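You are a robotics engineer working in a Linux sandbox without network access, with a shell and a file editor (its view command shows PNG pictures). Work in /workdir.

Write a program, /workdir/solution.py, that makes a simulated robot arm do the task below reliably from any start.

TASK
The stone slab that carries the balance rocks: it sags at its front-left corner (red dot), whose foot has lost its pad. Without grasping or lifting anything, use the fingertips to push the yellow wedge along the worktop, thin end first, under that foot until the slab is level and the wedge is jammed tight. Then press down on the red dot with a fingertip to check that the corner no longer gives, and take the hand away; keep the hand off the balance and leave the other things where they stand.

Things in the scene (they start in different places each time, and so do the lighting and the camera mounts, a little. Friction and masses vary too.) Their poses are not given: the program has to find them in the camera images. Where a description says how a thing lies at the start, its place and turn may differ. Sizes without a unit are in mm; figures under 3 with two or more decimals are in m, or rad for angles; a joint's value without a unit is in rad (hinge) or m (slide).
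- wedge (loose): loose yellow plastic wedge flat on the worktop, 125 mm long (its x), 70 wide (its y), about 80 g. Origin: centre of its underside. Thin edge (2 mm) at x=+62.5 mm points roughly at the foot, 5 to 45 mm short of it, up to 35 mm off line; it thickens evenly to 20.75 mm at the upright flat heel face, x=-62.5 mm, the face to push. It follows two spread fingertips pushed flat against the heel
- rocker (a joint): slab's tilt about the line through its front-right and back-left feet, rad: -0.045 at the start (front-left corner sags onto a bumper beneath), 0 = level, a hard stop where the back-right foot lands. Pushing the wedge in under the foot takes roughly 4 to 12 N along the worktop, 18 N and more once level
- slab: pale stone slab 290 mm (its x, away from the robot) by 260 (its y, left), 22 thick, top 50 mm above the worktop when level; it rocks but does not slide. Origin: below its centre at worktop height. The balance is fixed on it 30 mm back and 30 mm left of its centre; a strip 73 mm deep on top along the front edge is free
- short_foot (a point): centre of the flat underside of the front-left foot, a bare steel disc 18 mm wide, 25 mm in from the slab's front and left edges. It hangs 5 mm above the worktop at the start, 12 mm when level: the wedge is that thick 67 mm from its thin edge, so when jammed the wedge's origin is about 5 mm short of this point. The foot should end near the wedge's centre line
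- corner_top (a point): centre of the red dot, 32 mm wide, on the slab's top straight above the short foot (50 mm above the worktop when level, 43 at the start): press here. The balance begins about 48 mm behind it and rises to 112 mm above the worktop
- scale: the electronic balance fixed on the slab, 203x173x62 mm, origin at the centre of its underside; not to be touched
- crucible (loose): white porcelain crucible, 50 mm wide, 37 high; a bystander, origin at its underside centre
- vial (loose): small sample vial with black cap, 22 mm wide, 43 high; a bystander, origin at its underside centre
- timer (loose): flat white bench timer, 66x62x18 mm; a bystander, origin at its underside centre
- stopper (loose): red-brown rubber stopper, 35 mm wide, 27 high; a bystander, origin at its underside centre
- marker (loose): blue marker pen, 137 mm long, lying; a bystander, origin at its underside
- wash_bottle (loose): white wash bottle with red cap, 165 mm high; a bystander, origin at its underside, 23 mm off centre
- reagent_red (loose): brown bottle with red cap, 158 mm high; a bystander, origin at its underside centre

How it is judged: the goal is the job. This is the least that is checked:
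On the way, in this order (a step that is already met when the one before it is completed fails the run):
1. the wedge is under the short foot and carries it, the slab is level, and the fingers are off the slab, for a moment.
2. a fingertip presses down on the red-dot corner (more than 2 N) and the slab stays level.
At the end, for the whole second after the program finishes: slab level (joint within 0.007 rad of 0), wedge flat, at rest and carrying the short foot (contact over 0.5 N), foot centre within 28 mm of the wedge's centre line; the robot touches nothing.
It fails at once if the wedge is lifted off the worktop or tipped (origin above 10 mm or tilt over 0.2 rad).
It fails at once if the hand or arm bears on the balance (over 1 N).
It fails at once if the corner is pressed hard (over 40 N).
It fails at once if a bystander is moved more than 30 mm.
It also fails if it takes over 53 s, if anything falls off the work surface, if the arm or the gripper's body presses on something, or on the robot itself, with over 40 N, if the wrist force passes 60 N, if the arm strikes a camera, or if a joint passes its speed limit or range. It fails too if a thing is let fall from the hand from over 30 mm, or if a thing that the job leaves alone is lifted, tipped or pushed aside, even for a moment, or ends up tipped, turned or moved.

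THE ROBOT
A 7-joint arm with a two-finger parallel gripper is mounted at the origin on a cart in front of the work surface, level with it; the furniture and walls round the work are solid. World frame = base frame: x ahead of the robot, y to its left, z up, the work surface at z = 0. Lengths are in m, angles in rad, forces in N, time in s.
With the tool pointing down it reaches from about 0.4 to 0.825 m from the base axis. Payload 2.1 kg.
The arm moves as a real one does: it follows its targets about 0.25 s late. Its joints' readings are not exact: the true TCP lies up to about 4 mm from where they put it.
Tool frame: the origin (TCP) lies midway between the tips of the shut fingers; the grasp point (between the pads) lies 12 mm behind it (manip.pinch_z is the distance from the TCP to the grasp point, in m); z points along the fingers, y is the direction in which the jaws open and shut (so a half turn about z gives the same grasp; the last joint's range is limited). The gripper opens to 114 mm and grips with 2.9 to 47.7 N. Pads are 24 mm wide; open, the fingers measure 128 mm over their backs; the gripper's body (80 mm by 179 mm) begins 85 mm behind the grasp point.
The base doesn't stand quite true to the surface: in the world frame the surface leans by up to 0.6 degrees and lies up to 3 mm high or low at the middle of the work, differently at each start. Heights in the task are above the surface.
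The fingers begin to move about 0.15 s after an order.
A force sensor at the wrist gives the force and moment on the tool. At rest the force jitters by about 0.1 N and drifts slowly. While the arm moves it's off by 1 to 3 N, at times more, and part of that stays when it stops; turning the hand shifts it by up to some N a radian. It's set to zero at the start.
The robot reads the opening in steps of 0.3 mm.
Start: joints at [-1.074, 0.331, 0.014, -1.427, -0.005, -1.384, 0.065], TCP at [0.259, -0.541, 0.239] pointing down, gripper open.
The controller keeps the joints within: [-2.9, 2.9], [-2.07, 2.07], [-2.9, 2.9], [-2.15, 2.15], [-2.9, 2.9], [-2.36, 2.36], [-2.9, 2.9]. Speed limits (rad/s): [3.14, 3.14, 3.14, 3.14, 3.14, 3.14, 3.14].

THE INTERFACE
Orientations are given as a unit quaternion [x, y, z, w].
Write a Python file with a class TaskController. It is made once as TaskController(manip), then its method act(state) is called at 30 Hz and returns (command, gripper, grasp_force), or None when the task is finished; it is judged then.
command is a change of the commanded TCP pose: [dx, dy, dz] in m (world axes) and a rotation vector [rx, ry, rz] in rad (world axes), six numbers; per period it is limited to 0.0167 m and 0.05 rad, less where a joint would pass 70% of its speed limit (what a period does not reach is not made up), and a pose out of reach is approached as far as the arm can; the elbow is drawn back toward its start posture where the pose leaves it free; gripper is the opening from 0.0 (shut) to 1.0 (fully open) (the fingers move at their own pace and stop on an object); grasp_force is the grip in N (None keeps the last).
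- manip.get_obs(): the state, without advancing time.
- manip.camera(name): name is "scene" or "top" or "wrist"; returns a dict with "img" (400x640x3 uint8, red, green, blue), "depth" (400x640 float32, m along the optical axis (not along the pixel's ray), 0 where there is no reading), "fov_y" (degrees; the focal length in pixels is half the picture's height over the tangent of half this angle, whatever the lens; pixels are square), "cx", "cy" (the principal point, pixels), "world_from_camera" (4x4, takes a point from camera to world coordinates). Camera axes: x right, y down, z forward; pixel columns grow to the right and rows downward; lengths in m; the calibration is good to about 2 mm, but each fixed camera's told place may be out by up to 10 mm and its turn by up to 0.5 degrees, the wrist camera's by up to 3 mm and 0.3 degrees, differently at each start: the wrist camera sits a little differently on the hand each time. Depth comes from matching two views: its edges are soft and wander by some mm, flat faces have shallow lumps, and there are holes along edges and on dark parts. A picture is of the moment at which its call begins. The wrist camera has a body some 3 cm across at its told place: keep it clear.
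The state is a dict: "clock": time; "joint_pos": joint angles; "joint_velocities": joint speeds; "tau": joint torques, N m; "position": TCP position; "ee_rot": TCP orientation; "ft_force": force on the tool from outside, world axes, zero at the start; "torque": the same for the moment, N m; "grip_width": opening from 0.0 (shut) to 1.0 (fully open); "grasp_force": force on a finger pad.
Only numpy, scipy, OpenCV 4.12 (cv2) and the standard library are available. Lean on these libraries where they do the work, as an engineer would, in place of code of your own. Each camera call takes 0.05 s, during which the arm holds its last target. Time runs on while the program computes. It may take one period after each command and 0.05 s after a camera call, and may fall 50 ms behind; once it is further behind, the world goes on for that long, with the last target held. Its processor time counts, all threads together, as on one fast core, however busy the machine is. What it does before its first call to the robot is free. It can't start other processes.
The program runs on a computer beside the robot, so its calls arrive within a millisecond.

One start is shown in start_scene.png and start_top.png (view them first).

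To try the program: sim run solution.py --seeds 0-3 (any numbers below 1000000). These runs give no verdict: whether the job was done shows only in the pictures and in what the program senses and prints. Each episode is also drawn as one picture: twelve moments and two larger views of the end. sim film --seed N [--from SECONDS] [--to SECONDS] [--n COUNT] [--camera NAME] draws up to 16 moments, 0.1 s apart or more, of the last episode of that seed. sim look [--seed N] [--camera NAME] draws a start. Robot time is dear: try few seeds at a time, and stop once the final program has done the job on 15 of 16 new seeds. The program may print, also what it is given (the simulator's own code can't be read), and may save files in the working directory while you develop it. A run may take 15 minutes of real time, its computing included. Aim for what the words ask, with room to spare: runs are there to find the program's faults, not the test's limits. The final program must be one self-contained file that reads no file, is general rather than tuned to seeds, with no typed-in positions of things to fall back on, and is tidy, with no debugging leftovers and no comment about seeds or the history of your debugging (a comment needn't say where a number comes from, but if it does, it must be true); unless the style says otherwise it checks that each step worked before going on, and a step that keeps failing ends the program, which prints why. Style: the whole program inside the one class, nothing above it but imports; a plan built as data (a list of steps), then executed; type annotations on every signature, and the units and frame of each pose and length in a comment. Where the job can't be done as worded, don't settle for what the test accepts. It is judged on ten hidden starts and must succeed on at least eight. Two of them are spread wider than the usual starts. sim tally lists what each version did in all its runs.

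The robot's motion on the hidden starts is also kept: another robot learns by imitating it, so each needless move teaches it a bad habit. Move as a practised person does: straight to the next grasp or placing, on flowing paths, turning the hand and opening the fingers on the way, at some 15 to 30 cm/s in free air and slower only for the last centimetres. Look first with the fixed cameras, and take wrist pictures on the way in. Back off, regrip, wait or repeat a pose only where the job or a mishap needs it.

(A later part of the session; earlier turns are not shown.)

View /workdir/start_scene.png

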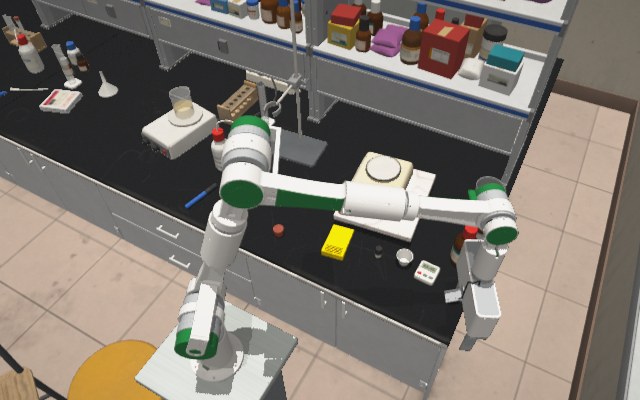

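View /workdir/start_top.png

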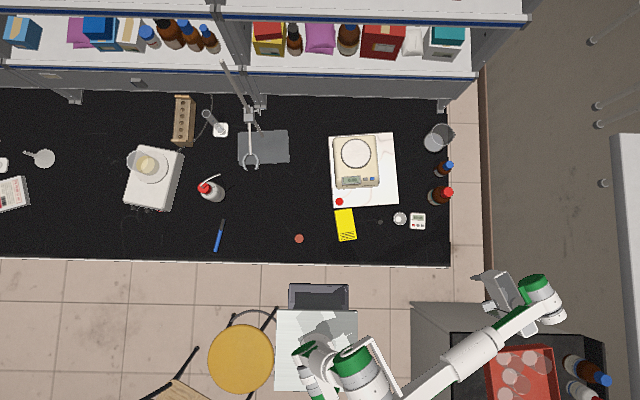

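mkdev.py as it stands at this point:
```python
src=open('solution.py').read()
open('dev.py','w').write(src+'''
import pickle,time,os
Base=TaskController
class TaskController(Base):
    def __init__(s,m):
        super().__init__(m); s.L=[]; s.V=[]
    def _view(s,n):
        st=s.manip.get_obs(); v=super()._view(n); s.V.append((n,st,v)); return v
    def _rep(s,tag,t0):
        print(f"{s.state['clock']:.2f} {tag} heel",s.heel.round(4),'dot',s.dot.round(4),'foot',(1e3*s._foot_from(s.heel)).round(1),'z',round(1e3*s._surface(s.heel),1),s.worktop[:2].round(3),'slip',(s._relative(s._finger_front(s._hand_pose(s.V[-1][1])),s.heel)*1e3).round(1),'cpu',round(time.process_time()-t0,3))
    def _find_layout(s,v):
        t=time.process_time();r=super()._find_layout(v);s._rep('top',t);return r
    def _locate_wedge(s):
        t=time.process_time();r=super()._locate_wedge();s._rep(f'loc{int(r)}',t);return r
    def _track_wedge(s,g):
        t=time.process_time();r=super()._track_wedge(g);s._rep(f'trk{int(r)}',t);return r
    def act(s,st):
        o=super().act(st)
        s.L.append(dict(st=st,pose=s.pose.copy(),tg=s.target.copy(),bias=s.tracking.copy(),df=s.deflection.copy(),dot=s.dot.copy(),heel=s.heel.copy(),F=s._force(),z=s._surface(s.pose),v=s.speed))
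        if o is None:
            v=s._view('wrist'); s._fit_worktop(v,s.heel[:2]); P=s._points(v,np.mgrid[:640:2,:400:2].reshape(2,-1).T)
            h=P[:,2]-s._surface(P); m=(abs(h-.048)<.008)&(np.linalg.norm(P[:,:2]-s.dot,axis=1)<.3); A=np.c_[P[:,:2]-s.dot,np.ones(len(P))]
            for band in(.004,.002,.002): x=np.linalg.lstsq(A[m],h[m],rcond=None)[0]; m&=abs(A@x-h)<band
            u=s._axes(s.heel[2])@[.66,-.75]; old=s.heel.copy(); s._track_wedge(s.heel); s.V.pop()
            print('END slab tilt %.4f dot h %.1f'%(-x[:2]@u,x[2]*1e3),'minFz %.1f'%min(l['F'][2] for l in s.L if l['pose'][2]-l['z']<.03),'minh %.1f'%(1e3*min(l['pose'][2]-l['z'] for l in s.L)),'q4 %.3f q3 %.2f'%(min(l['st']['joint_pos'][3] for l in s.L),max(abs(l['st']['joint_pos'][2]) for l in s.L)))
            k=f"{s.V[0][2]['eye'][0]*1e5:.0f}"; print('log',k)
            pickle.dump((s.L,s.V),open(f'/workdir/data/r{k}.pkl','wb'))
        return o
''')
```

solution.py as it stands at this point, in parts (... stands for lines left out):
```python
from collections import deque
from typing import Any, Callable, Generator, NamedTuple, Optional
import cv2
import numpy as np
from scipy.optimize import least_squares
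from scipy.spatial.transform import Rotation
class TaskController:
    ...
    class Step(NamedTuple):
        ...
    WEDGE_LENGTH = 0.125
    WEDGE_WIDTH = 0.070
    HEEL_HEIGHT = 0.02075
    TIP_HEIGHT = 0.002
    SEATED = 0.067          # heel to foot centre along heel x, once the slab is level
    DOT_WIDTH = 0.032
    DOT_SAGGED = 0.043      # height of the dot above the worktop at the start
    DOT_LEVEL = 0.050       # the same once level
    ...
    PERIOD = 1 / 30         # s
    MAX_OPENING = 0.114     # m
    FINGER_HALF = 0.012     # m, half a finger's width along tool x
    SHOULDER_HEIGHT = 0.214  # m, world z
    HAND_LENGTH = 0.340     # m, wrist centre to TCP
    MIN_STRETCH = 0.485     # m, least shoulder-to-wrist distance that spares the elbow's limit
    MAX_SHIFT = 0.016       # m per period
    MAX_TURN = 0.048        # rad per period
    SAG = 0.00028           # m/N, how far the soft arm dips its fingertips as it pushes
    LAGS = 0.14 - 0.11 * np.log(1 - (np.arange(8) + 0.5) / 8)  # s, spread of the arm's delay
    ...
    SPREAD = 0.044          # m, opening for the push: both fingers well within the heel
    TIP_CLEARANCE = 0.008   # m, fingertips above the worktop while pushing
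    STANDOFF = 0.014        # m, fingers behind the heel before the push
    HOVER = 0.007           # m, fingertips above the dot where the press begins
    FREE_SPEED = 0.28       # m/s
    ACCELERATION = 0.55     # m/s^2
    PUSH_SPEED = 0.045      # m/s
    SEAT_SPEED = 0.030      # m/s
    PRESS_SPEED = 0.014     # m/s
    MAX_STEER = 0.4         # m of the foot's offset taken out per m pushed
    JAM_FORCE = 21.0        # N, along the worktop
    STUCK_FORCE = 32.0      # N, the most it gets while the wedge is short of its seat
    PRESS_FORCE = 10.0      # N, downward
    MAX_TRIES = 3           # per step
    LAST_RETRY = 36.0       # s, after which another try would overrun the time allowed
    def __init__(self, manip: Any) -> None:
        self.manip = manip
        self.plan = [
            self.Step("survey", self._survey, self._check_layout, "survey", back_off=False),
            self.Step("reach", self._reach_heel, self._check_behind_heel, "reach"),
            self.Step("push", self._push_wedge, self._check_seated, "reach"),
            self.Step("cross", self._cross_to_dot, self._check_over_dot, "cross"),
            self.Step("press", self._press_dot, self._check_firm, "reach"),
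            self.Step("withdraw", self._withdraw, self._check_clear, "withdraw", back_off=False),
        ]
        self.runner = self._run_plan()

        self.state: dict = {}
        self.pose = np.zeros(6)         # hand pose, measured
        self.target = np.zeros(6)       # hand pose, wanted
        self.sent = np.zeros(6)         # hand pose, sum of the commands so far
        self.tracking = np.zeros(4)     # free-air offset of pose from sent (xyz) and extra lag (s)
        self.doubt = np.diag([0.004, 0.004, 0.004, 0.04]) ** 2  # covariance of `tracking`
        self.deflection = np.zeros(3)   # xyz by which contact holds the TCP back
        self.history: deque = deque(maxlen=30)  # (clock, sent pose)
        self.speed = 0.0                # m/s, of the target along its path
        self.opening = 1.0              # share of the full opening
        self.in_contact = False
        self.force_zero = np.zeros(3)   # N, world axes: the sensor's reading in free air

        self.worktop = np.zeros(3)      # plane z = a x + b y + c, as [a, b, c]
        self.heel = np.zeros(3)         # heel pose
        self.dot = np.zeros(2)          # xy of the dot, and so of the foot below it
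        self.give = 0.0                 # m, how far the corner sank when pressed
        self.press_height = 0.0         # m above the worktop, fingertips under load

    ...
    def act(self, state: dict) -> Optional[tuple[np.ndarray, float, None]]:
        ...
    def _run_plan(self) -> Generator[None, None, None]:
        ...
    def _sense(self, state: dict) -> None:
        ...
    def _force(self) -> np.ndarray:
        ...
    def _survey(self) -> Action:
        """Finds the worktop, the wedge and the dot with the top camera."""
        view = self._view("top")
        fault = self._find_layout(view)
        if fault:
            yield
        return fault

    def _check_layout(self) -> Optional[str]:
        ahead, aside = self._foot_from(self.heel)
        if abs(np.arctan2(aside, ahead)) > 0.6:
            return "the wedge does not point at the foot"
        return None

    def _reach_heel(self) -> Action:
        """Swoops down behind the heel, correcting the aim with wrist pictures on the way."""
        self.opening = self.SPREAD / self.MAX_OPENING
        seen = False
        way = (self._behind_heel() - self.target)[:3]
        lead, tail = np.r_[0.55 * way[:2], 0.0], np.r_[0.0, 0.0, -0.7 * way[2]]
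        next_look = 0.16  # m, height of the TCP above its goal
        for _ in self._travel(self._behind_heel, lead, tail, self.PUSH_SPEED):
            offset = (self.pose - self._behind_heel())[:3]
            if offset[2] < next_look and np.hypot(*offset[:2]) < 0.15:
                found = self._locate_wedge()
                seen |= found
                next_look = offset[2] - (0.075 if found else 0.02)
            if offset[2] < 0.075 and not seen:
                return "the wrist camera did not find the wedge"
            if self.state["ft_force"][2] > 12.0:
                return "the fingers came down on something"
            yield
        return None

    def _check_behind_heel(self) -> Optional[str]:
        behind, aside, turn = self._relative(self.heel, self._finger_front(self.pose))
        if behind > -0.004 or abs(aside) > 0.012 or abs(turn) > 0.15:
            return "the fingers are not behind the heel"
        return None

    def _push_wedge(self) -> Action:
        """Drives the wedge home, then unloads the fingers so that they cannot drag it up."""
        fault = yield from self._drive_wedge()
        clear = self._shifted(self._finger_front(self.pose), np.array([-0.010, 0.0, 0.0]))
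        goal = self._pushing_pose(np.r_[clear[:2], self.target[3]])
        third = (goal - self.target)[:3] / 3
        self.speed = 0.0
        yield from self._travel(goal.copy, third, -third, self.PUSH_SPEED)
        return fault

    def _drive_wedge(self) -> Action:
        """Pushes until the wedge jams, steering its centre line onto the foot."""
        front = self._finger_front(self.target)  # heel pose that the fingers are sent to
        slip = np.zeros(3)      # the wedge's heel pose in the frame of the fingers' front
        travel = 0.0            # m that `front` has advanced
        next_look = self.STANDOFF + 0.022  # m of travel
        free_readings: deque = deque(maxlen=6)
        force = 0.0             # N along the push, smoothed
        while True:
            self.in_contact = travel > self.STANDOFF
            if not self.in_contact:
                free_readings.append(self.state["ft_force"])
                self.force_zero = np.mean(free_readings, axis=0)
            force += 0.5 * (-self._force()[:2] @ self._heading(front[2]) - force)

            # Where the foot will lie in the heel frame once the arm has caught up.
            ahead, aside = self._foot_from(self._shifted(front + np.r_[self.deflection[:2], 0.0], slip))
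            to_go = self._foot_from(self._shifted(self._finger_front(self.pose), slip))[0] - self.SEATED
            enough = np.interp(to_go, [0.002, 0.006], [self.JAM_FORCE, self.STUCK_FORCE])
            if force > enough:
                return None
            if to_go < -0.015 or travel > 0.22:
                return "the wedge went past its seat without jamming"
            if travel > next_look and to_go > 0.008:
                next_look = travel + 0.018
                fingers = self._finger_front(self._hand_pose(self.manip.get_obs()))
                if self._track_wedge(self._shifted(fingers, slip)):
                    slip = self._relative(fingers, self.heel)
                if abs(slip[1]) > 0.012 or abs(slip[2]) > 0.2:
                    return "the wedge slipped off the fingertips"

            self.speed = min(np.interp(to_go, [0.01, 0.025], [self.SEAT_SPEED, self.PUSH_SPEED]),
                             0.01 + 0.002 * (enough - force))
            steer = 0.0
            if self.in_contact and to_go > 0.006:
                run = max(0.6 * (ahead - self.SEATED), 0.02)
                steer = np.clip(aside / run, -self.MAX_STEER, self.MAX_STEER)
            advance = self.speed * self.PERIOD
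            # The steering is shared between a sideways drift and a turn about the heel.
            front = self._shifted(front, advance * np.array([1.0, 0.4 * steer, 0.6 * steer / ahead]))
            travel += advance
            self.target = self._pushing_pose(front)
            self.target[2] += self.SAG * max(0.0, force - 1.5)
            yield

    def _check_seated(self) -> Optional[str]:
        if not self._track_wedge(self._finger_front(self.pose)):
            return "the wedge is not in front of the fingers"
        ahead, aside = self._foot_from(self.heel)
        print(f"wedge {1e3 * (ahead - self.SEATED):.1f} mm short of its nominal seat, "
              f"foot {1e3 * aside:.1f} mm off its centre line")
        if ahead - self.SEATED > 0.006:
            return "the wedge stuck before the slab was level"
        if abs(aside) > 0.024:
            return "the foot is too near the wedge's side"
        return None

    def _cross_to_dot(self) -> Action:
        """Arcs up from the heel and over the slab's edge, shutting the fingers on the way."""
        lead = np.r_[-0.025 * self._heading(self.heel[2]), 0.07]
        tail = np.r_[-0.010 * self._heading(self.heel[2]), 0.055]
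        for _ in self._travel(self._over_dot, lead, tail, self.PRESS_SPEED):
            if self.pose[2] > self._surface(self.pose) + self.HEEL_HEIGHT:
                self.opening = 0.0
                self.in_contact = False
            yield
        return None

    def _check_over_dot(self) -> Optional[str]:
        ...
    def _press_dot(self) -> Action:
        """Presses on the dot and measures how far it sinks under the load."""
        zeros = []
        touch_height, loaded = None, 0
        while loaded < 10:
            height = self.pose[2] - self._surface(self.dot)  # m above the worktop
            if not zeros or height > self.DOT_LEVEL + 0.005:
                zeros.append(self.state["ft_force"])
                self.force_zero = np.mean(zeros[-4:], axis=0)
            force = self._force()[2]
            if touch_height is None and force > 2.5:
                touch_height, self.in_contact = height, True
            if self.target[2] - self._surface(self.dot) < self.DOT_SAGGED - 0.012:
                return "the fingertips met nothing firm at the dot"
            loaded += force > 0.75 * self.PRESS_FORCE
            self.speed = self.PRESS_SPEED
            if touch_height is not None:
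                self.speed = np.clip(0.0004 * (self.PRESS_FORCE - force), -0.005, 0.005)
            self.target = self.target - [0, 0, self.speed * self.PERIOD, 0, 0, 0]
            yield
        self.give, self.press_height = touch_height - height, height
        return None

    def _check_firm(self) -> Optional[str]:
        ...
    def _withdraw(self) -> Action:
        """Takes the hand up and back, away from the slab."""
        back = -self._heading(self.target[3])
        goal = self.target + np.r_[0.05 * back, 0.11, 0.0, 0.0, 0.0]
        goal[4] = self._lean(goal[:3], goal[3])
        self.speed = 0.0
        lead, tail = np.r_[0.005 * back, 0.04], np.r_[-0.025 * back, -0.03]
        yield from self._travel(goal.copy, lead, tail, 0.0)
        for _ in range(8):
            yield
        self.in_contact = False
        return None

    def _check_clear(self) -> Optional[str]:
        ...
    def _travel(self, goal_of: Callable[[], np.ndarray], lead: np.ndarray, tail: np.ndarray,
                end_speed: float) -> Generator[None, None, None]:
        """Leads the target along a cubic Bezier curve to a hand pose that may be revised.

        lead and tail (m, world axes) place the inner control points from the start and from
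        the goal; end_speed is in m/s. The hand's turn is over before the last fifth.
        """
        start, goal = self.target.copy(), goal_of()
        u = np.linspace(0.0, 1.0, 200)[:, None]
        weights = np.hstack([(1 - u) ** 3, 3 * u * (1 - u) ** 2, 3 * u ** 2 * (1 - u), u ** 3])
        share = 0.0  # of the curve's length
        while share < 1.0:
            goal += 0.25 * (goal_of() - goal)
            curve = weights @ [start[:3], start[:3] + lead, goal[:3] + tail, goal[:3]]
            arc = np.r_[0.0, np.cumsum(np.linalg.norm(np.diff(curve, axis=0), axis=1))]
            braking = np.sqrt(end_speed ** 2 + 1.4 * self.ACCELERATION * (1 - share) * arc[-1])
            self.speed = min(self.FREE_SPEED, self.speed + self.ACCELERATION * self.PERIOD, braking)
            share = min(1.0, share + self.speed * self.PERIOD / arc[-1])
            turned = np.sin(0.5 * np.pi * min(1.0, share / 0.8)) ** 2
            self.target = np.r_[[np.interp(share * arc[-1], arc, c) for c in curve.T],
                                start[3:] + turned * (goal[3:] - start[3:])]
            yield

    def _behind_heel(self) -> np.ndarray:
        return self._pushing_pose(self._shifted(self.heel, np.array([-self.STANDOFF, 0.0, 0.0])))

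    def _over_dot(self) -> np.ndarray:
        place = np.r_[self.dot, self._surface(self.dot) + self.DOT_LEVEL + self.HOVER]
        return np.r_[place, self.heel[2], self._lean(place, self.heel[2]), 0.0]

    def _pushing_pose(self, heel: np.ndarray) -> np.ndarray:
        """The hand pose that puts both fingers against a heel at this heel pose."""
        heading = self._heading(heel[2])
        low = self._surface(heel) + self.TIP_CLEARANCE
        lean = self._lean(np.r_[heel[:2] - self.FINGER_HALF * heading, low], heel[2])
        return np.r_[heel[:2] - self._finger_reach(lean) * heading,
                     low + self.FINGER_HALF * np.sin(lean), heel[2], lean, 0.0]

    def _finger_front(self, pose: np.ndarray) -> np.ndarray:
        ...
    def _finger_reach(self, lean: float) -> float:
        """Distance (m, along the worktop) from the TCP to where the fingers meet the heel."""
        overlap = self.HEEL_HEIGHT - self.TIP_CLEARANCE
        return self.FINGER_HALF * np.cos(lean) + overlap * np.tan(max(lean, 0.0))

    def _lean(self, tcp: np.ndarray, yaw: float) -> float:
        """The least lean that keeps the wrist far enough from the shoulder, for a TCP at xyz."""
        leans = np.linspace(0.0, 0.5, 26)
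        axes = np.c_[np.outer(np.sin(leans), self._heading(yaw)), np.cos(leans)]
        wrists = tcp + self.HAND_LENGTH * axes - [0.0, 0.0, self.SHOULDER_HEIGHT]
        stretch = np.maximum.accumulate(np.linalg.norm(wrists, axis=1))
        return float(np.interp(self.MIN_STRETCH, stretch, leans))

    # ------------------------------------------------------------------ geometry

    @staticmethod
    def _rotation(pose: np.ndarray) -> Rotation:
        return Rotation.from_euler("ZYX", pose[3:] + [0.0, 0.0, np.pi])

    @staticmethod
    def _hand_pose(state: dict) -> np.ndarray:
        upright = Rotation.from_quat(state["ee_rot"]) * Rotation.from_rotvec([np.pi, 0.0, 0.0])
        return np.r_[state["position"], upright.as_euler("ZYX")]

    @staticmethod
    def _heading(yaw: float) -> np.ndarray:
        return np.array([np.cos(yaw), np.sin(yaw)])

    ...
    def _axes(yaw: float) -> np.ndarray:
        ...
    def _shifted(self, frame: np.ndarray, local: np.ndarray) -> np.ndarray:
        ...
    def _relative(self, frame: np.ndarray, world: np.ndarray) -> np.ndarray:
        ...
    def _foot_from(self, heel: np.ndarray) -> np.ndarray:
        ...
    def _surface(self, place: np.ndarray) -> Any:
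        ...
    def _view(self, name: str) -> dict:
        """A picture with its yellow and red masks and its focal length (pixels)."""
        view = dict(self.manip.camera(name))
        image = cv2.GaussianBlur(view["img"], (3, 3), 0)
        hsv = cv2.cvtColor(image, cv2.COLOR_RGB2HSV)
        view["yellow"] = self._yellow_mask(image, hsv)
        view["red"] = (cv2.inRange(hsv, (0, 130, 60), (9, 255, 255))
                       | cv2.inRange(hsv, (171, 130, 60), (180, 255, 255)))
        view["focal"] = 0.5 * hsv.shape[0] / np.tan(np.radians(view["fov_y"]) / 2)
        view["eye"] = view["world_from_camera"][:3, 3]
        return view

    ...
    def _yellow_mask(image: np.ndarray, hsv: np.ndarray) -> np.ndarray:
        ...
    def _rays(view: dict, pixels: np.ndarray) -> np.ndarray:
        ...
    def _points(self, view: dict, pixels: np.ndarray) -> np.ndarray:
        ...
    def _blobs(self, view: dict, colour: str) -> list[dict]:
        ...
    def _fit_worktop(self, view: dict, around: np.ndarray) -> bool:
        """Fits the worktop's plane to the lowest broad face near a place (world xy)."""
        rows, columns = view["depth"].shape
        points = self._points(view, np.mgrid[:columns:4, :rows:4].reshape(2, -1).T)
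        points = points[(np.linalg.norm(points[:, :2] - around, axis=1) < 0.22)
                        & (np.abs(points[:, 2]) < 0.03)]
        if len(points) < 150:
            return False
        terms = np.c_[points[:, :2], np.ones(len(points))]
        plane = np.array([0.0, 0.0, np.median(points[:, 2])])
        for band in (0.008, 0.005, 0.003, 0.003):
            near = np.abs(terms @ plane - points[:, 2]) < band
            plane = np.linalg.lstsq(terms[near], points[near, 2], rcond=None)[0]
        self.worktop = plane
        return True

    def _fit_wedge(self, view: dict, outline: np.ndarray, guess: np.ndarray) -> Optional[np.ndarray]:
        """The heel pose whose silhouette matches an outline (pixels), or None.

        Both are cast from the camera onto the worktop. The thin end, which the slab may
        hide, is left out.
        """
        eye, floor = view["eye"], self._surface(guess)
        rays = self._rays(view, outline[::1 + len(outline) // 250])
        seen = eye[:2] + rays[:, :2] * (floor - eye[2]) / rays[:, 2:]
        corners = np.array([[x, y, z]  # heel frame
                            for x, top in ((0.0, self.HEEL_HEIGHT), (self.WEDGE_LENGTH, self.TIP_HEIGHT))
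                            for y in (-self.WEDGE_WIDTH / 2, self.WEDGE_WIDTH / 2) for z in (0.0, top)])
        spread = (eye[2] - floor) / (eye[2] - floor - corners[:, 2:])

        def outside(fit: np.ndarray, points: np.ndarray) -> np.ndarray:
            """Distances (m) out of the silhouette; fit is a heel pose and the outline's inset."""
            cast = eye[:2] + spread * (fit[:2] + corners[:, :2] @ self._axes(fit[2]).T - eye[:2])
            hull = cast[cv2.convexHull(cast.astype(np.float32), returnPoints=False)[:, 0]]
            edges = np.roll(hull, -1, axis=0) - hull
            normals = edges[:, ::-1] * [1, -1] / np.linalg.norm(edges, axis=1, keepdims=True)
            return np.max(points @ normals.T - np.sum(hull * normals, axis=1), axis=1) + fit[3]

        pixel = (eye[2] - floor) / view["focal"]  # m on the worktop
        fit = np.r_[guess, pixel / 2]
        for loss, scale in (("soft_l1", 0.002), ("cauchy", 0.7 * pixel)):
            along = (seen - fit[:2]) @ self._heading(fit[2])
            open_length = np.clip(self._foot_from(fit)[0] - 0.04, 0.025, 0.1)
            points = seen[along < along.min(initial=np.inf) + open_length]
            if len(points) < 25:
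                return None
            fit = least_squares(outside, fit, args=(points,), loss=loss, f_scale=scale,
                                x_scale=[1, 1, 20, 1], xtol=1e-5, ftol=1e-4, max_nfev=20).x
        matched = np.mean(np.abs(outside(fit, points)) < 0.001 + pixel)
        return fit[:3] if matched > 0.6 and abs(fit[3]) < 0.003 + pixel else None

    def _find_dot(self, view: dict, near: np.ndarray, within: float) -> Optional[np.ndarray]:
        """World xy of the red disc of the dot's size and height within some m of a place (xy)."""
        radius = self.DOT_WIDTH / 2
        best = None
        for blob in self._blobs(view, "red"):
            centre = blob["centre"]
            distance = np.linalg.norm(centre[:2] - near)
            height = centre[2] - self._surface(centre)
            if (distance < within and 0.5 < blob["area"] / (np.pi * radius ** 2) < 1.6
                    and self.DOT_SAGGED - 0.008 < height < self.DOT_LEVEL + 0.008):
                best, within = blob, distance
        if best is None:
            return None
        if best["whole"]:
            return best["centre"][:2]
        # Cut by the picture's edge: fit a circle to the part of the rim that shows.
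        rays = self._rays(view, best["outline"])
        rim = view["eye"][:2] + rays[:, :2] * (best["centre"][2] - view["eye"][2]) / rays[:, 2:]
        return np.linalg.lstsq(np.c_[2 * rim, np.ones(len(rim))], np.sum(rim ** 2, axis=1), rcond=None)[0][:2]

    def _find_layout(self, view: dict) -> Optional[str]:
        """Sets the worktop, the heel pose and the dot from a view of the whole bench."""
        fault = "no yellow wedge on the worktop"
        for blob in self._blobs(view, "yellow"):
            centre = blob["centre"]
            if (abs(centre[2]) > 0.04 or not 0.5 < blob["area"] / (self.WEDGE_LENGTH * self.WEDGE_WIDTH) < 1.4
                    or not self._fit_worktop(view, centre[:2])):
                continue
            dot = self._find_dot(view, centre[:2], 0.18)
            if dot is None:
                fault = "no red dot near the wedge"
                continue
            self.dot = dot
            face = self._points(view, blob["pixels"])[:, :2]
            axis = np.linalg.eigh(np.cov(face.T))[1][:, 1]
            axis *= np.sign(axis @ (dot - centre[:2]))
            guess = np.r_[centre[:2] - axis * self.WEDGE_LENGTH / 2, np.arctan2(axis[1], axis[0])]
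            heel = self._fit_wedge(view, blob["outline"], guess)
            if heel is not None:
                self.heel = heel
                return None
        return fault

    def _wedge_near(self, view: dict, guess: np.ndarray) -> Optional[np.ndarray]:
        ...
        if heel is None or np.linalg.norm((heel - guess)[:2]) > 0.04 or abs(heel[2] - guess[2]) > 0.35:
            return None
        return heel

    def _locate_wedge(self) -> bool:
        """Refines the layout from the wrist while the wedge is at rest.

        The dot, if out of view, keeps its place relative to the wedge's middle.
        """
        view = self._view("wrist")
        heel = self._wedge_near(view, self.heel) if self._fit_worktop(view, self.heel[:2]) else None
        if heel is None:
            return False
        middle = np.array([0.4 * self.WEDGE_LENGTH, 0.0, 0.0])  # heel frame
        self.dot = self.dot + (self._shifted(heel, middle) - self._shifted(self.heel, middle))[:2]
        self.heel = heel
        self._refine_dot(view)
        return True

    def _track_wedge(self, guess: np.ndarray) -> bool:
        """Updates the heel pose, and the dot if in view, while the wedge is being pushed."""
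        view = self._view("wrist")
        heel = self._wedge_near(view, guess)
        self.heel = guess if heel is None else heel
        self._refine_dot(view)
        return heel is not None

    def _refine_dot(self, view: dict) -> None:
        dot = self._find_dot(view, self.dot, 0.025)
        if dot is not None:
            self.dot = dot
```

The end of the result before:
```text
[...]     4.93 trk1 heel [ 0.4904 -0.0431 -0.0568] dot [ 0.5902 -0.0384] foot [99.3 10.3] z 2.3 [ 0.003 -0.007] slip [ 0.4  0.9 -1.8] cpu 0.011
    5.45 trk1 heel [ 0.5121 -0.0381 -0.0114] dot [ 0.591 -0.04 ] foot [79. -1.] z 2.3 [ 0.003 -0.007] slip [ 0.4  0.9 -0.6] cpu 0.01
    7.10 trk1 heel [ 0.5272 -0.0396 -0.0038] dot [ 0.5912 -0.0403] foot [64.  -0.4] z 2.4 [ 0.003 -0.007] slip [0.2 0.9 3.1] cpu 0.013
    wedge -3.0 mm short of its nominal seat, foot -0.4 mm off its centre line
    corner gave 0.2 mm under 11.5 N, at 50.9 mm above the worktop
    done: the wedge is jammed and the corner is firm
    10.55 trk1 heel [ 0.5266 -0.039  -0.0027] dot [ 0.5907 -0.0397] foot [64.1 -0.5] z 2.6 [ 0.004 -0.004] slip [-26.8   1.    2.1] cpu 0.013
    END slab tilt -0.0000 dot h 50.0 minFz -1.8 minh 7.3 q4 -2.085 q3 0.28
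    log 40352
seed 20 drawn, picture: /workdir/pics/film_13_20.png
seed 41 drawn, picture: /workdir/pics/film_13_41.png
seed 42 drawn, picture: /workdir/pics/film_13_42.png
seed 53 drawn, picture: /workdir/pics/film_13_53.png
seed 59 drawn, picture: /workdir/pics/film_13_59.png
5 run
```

```bash
cd /workdir; python3 - <<'E'
import pickle,numpy as np,cv2
ims=[]
for k in (41132,38771,38660,40013,40352):
    L,V=pickle.load(open(f'data/r{k}.pkl','rb'))
    dot,heel=L[-1]['dot'],L[-1]['heel'];u=np.array([np.cos(heel[2]),np.sin(heel[2])])
    tj=max(L,key=lambda l:-l['F'][:2]@u)['st']['clock']
    c=[( (dot-l['pose'][:2])@u-.012-.025, l['pose'][2]-l['z']-.05,l['F'][2]) for l in L if tj<l['st']['clock']<tj+1.5]
    c=np.array(c)*[1e3,1e3,1];print(k,'gap to slab edge when tips pass its top %.1f'%np.interp(0,np.maximum.accumulate(c[:,1]),c[:,0]),'height over edge %.1f'%c[np.argmax(c[:,0]<0),1],'Fz',c[::2,2].round(1))
    for n,st,v in [V[1],V[4],V[-3],V[-2]]:
        im=v['img'][...,::-1].copy()
        for cc,col in(('yellow',(255,0,0)),('red',(0,255,0))): cv2.drawContours(im,cv2.findContours(v[cc],0,1)[0],-1,col,2)
        ims.append(cv2.resize(im,None,fx=.7,fy=.7))
cv2.imwrite('pics/a.png',np.vstack([np.hstack(ims[i:i+4]) for i in range(0,20,4)]))
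E
sim film --seed 53 --from 2 --to 11 --n 16 --camera scene
```

View /workdir/pics/a.png

View /workdir/pics/film_13_53.png

```text
41132 gap to slab edge when tips pass its top 45.9 height over edge 29.5 Fz [ 8.1  7.2  8.7  5.2  0.1 -1.  -2.2 -0.9 -0.9 -1.1 -1.1 -1.5 -0.8  0.7
 -1.1  0.3  1.   0.1  0.3 -0.1 -0.2 -0.1]
38771 gap to slab edge when tips pass its top 47.4 height over edge 29.0 Fz [11.6 10.2  7.7  8.4  3.9 -0.6  0.2  0.6  1.   1.8  0.5  2.   1.6 -0.2
 -0.5  0.8 -0.2  2.   1.   0.  -0.4 -0.9]
38660 gap to slab edge when tips pass its top 45.4 height over edge 29.4 Fz [10.7  8.8  9.6  7.1  3.8 -1.  -0.5 -1.4 -1.4 -1.4 -3.1 -1.9  0.3 -0.9
  0.5  0.1  0.2  1.3 -0.5  0.  -0.4  0.1]
40013 gap to slab edge when tips pass its top 46.5 height over edge 29.4 Fz [ 9.6  8.4  8.6  6.7  3.3 -1.9 -0.5 -0.8 -0.9 -1.3 -0.1 -0.9 -1.4  0.4
 -0.3 -0.3  1.   2.2  0.5  0.6 -0.3 -0.8]
40352 gap to slab edge when tips pass its top 46.7 height over edge 29.6 Fz [10.4  9.7  9.1  9.5  6.  -0.9  0.3 -0.2 -0.2  0.  -0.1 -0.5  0.8  0.6
 -0.1  0.6 -0.   1.1  1.   1.1 -0.1 -0.1]
picture: /workdir/pics/part_0_53.png
```

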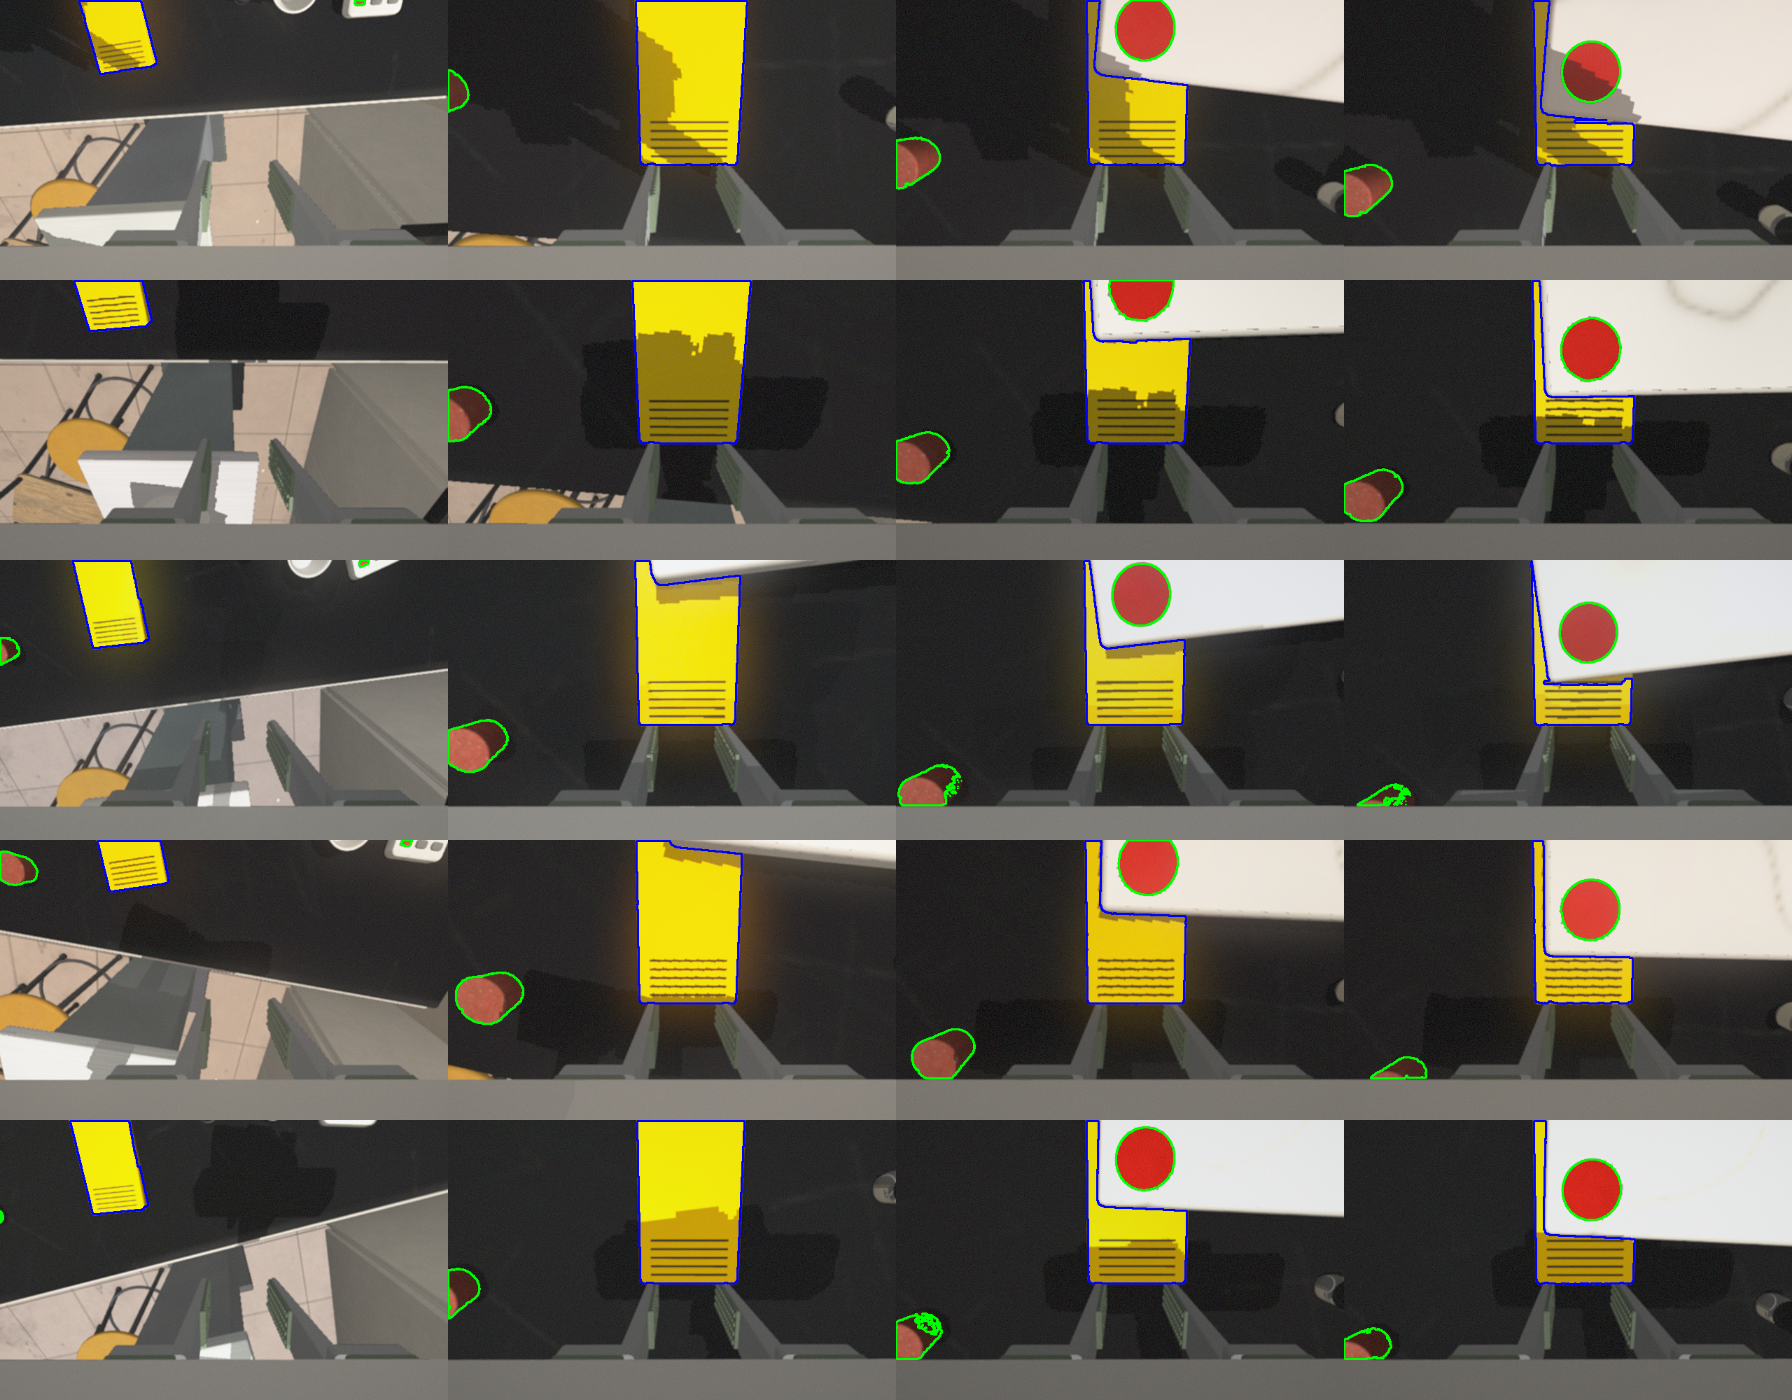

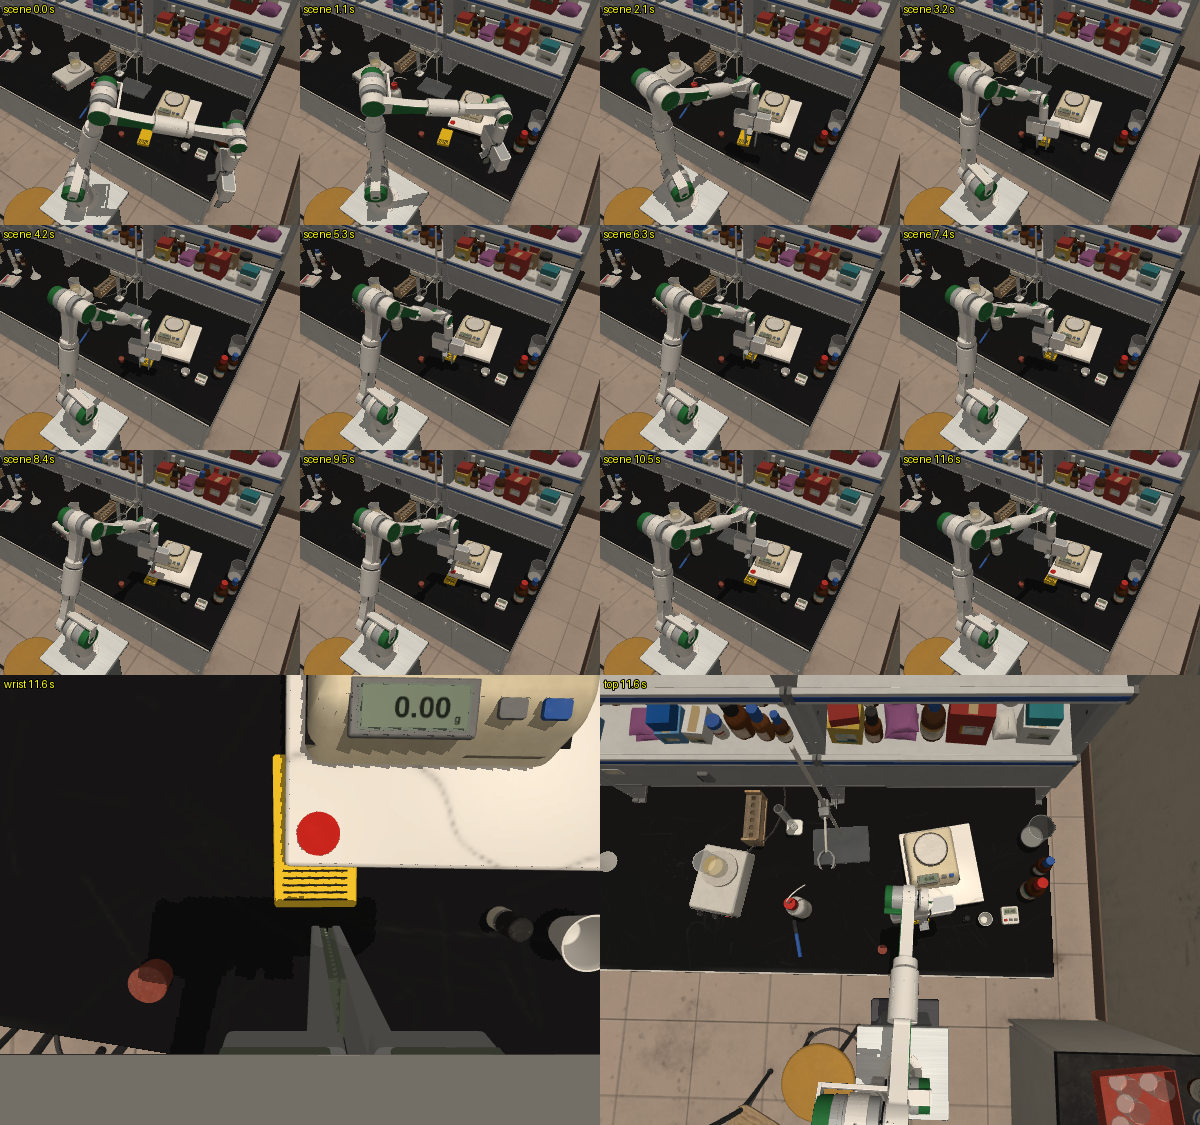

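```bash
cd /workdir; python3 - <<'E'
s=open('solution.py').read()
def rep(a,b):
    global s
    assert s.count(a)==1,a
    s=s.replace(a,b)
rep('''            to_go = self._foot_from(self._shifted(self._finger_front(self.pose), slip))[0] - self.SEATED
''','''            if self.in_contact:
                self.heel = self._shifted(self._finger_front(self.pose), slip)
            to_go = self._foot_from(self.heel)[0] - self.SEATED  # m, along heel x
''')
rep('''                if self._track_wedge(self._shifted(fingers, slip)):
''','''                if self._track_wedge():
''')
rep('''        if not self._track_wedge(self._finger_front(self.pose)):
            return "the wedge is not in front of the fingers"
        ahead, aside = self._foot_from(self.heel)
        print(f"wedge {1e3 * (ahead - self.SEATED):.1f} mm short of its nominal seat, "
              f"foot {1e3 * aside:.1f} mm off its centre line")
''','''        source = "seen" if self._track_wedge() else "felt"
        ahead, aside = self._foot_from(self.heel)  # m, heel frame
        print(f"wedge jammed: foot {1e3 * ahead:.1f} mm from the heel (level at {1e3 * self.SEATED:.0f}), "
              f"{1e3 * aside:.1f} mm off the centre line ({source})")
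''')
rep('''    def _track_wedge(self, guess: np.ndarray) -> bool:''','''    def _track_wedge(self) -> bool:''')
rep('''        heel = self._wedge_near(view, guess)
        self.heel = guess if heel is None else heel
''','''        heel = self._wedge_near(view, self.heel)
        if heel is not None:
            self.heel = heel
''')
rep('''        The dot, if out of view, keeps its place relative to the wedge's middle.
''','''        The first such picture shows how far out the top camera was; the dot, seldom in view
        yet, is moved by as much as the wedge.
''')
rep('''        middle = np.array([0.4 * self.WEDGE_LENGTH, 0.0, 0.0])  # heel frame
        self.dot = self.dot + (self._shifted(heel, middle) - self._shifted(self.heel, middle))[:2]
        self.heel = heel
''','''        if not self.seen_from_wrist:
            middle = np.array([0.4 * self.WEDGE_LENGTH, 0.0, 0.0])  # m, heel frame
            self.dot = self.dot + (self._shifted(heel, middle) - self._shifted(self.heel, middle))[:2]
        self.heel, self.seen_from_wrist = heel, True
''')
rep('''        self.give = 0.0 ''','''        self.seen_from_wrist = False    # whether the wrist camera has yet placed the wedge
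        self.give = 0.0 ''')
rep("(0, 130, 60), (9,","(0, 110, 60), (9,");rep("(171, 130, 60)","(171, 110, 60)")
rep("- 0.04, 0.025, 0.1)","- 0.045, 0.018, 0.1)  # m from the heel")
rep("lead = np.r_[-0.025 * self._heading(self.heel[2]), 0.07]","lead = np.r_[-0.018 * self._heading(self.heel[2]), 0.065]  # m, world axes")
rep("tail = np.r_[-0.010 * self._heading(self.heel[2]), 0.055]","tail = np.r_[-0.010 * self._heading(self.heel[2]), 0.050]  # m, world axes")
# units and frames
rep('''        ahead, aside = self._foot_from(self.heel)
        if abs(np.arctan2(aside, ahead)) > 0.6:''','''        ahead, aside = self._foot_from(self.heel)  # m, heel frame
        if abs(np.arctan2(aside, ahead)) > 0.6:''')
rep("way = (self._behind_heel() - self.target)[:3]\n","way = (self._behind_heel() - self.target)[:3]  # m, world axes\n")
rep("-0.7 * way[2]]\n","-0.7 * way[2]]  # m, world axes\n")
rep("offset = (self.pose - self._behind_heel())[:3]\n","offset = (self.pose - self._behind_heel())[:3]  # m, world axes\n")
rep("self._relative(self.heel, self._finger_front(self.pose))\n","self._relative(self.heel, self._finger_front(self.pose))  # heel frame\n")
rep('''        clear = self._shifted(self._finger_front(self.pose), np.array([-0.010, 0.0, 0.0]))
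        goal = self._pushing_pose(np.r_[clear[:2], self.target[3]])
        third = (goal - self.target)[:3] / 3
''','''        clear = self._shifted(self._finger_front(self.pose), np.array([-0.010, 0.0, 0.0]))  # heel pose
        goal = self._pushing_pose(np.r_[clear[:2], self.target[3]])  # hand pose
        third = (goal - self.target)[:3] / 3  # m, world axes
''')
rep("[self.JAM_FORCE, self.STUCK_FORCE])\n","[self.JAM_FORCE, self.STUCK_FORCE])  # N\n")
rep('self._hand_pose(self.manip.get_obs()))\n','self._hand_pose(self.manip.get_obs()))  # heel pose\n')
rep("            steer = 0.0\n","            steer = 0.0  # m to the left per m ahead\n")
rep("self.SEATED), 0.02)\n","self.SEATED), 0.02)  # m in which to get on line\n")
rep("advance = self.speed * self.PERIOD\n","advance = self.speed * self.PERIOD  # m\n")
rep("# Where the foot will lie in the heel frame once","# Where the foot will lie (m, heel frame) once")
rep('''        zeros = []
        touch_height, loaded = None, 0
''','''        free_readings: deque = deque(maxlen=4)
        touch_height = None     # m above the worktop, at the first touch
        loaded = 0              # periods spent near the full load
''')
rep('''            if not zeros or height > self.DOT_LEVEL + 0.005:
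                zeros.append(self.state["ft_force"])
                self.force_zero = np.mean(zeros[-4:], axis=0)
            force = self._force()[2]
''','''            if not free_readings or height > self.DOT_LEVEL + 0.006:
                free_readings.append(self.state["ft_force"])
                self.force_zero = np.mean(free_readings, axis=0)
            force = self._force()[2]  # N, upward on the fingertips
''')
rep("0.11, 0.0, 0.0, 0.0]\n","0.11, 0.0, 0.0, 0.0]  # hand pose\n")
rep("np.r_[-0.025 * back, -0.03]\n","np.r_[-0.025 * back, -0.03]  # m, world axes\n")
rep("        for _ in range(8):\n","        for _ in range(8):  # the arm trails its target\n")
rep("start, goal = self.target.copy(), goal_of()\n","start, goal = self.target.copy(), goal_of()  # hand poses\n")
rep("axis=0), axis=1))]\n","axis=0), axis=1))]  # m\n")
rep('''    def _behind_heel(self) -> np.ndarray:
''','''    def _behind_heel(self) -> np.ndarray:
        """The hand pose from which the push begins."""
''')
rep('''    def _over_dot(self) -> np.ndarray:
''','''    def _over_dot(self) -> np.ndarray:
        """The hand pose from which the press begins."""
''')
rep("self._surface(heel) + self.TIP_CLEARANCE\n","self._surface(heel) + self.TIP_CLEARANCE  # m, world z of the fingers' lowest edge\n")
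rep("overlap = self.HEEL_HEIGHT - self.TIP_CLEARANCE\n","overlap = self.HEEL_HEIGHT - self.TIP_CLEARANCE  # m, upright\n")
rep("[0.0, 0.0, self.SHOULDER_HEIGHT]\n","[0.0, 0.0, self.SHOULDER_HEIGHT]  # m, from the shoulder\n")
rep('''    def _rotation(pose: np.ndarray) -> Rotation:
''','''    def _rotation(pose: np.ndarray) -> Rotation:
        """World-from-tool rotation of a hand pose."""
''')
rep('''    def _hand_pose(state: dict) -> np.ndarray:
''','''    def _hand_pose(state: dict) -> np.ndarray:
        """The measured hand pose."""
''')
rep("(0.008, 0.005, 0.003, 0.003):\n","(0.008, 0.005, 0.003, 0.003):  # m either side of the plane\n")
rep('eye, floor = view["eye"], self._surface(guess)\n','eye, floor = view["eye"], self._surface(guess)  # m, world xyz and world z\n')
rep("/ rays[:, 2:]\n        corners = np.array([[x, y, z]  # heel frame","/ rays[:, 2:]  # m, world xy\n        corners = np.array([[x, y, z]  # m, heel frame")
rep("height = centre[2] - self._surface(centre)\n","height = centre[2] - self._surface(centre)  # m above the worktop\n")
rep("np.arctan2(axis[1], axis[0])]\n","np.arctan2(axis[1], axis[0])]  # heel pose\n")
rep('''    def _refine_dot(self, view: dict) -> None:
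''','''    def _refine_dot(self, view: dict) -> None:
        """Updates the dot if a wrist view shows it within 0.025 m of where it is thought to be."""
''')
rep('''        view = self._view("top")
        fault = self._find_layout(view)
''','''        fault = self._find_layout(self._view("top"))
''')
rep('"""Fits the worktop\'s plane to the lowest broad face near a place (world xy)."""','"""Fits the worktop\'s plane to the points at about base height near a place (world xy)."""')
open('solution.py','w').write(s)
m=open('mkdev.py').read()
m=m.replace("def _track_wedge(s,g)","def _track_wedge(s)").replace("_track_wedge(g)","_track_wedge()").replace("s._track_wedge(s.heel)","s._track_wedge()")
open('mkdev.py','w').write(m)
E
python3 mkdev.py; cp dev.py fault.py; cat >> fault.py <<'E'
Dev=TaskController
class TaskController(Dev):
    n=0;k=0;j=0
    def _locate_wedge(s):
        if s.state['clock']<3.0: return False
        return super()._locate_wedge()
    def _drive_wedge(s):
        s.k+=1
        for _ in super()._drive_wedge() if s.k==1 else ():
            if s._foot_from(s.heel)[0]<.095: return 'injected slip'
            yield
        return (yield from super()._drive_wedge())
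    def _check_firm(s):
        s.j+=1; r=super()._check_firm()
        return 'injected give' if s.j==1 else r
E
sim run fault.py --seeds 64
```

```text
seed 64: ran (23.53 s)
  peaks (forces smoothed over 0.04 s; joint_speed as a share of its limit): {'wrist_N': 26.36, 'joint_speed': 0.18}
  printed:
    0.00 top heel [ 0.3915  0.0847 -0.1847] dot [0.5558 0.0481] foot [168.2  -5.7] z 1.6 [-0.013 -0.001] slip [-518.8  389.3  939.3] cpu 0.009
    reach failed: the wrist camera did not find the wedge
    4.08 loc1 heel [ 0.3844  0.0808 -0.1826] dot [0.5488 0.0443] foot [168.2  -6. ] z -0.8 [-0.008 -0.   ] slip [57.2 -3.9  3.3] cpu 0.015
    4.97 loc1 heel [ 0.3843  0.0812 -0.1829] dot [0.5488 0.0443] foot [168.4  -6.3] z -0.7 [-0.009  0.   ] slip [13.9 -2.2  1.2] cpu 0.012
    5.98 trk1 heel [ 0.3923  0.08   -0.1839] dot [0.5488 0.0443] foot [160.3  -6.5] z -0.8 [-0.009  0.   ] slip [0.4 0.5 2.7] cpu 0.012
    6.43 trk1 heel [ 0.4116  0.075  -0.19  ] dot [0.5488 0.0443] foot [140.5  -4.2] z -1.0 [-0.009  0.   ] slip [0.1 0.5 2.9] cpu 0.012
    6.88 trk1 heel [ 0.4293  0.071  -0.198 ] dot [0.5488 0.0443] foot [122.4  -2.7] z -1.1 [-0.009  0.   ] slip [-0.2  0.6  3.2] cpu 0.012
    7.33 trk1 heel [ 0.4448  0.067  -0.2065] dot [0.5488 0.0443] foot [106.4  -0.9] z -1.3 [-0.009  0.   ] slip [-0.3  0.7  1.5] cpu 0.011
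    push failed: injected slip
    9.15 loc1 heel [ 0.4627  0.0628 -0.1976] dot [0.5488 0.0443] foot [88.  -1.2] z -1.4 [-0.009  0.002] slip [66.1 -0.6 14.5] cpu 0.016
    10.10 loc1 heel [ 0.4632  0.0634 -0.2135] dot [0.5496 0.0438] foot [88.6 -0.8] z -1.3 [-0.009  0.003] slip [ 14.8   0.7 -12.4] cpu 0.015
    11.05 trk1 heel [ 0.4689  0.0608 -0.188 ] dot [0.55   0.0436] foot [82.8 -1.8] z -1.3 [-0.009  0.003] slip [-0.2  0.2  9.9] cpu 0.012
    12.57 trk1 heel [ 0.488   0.0568 -0.2044] dot [0.5509 0.0431] foot [64.4 -0.6] z -1.5 [-0.009  0.003] slip [-0.3  0.4  0.6] cpu 0.014
    wedge jammed: foot 64.4 mm from the heel (level at 67), -0.6 mm off the centre line (seen)
    corner gave 0.1 mm under 12.8 N, at 52.0 mm above the worktop
    press failed: injected give
    15.85 loc1 heel [ 0.4884  0.0572 -0.2041] dot [0.5505 0.0438] foot [63.5 -0.6] z -1.3 [-0.009  0.003] slip [-26.5   0.4   0.4] cpu 0.014
    16.70 loc1 heel [ 0.4876  0.0571 -0.2016] dot [0.5506 0.0433] foot [64.5 -0.9] z -1.4 [-0.009  0.003] slip [ 9.9 -0.9  1.4] cpu 0.015
    18.82 trk1 heel [ 0.488   0.0568 -0.2058] dot [0.5509 0.0431] foot [64.3 -0.6] z -1.4 [-0.009  0.003] slip [-0.2  0.3 -0.9] cpu 0.01
    wedge jammed: foot 64.3 mm from the heel (level at 67), -0.6 mm off the centre line (seen)
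    corner gave 0.2 mm under 13.1 N, at 51.9 mm above the worktop
    done: the wedge is jammed and the corner is firm
    22.13 trk1 heel [ 0.4875  0.0572 -0.1856] dot [0.5504 0.0437] foot [64.3 -1.7] z -1.3 [-0.008  0.002] slip [-27.5   0.7  20.5] cpu 0.011
    END slab tilt 0.0005 dot h 50.0 minFz -2.3 minh 6.1 q4 -2.074 q3 0.35
    log 44115
seed 64 drawn, picture: /workdir/pics/film_14_64.png
1 run
```

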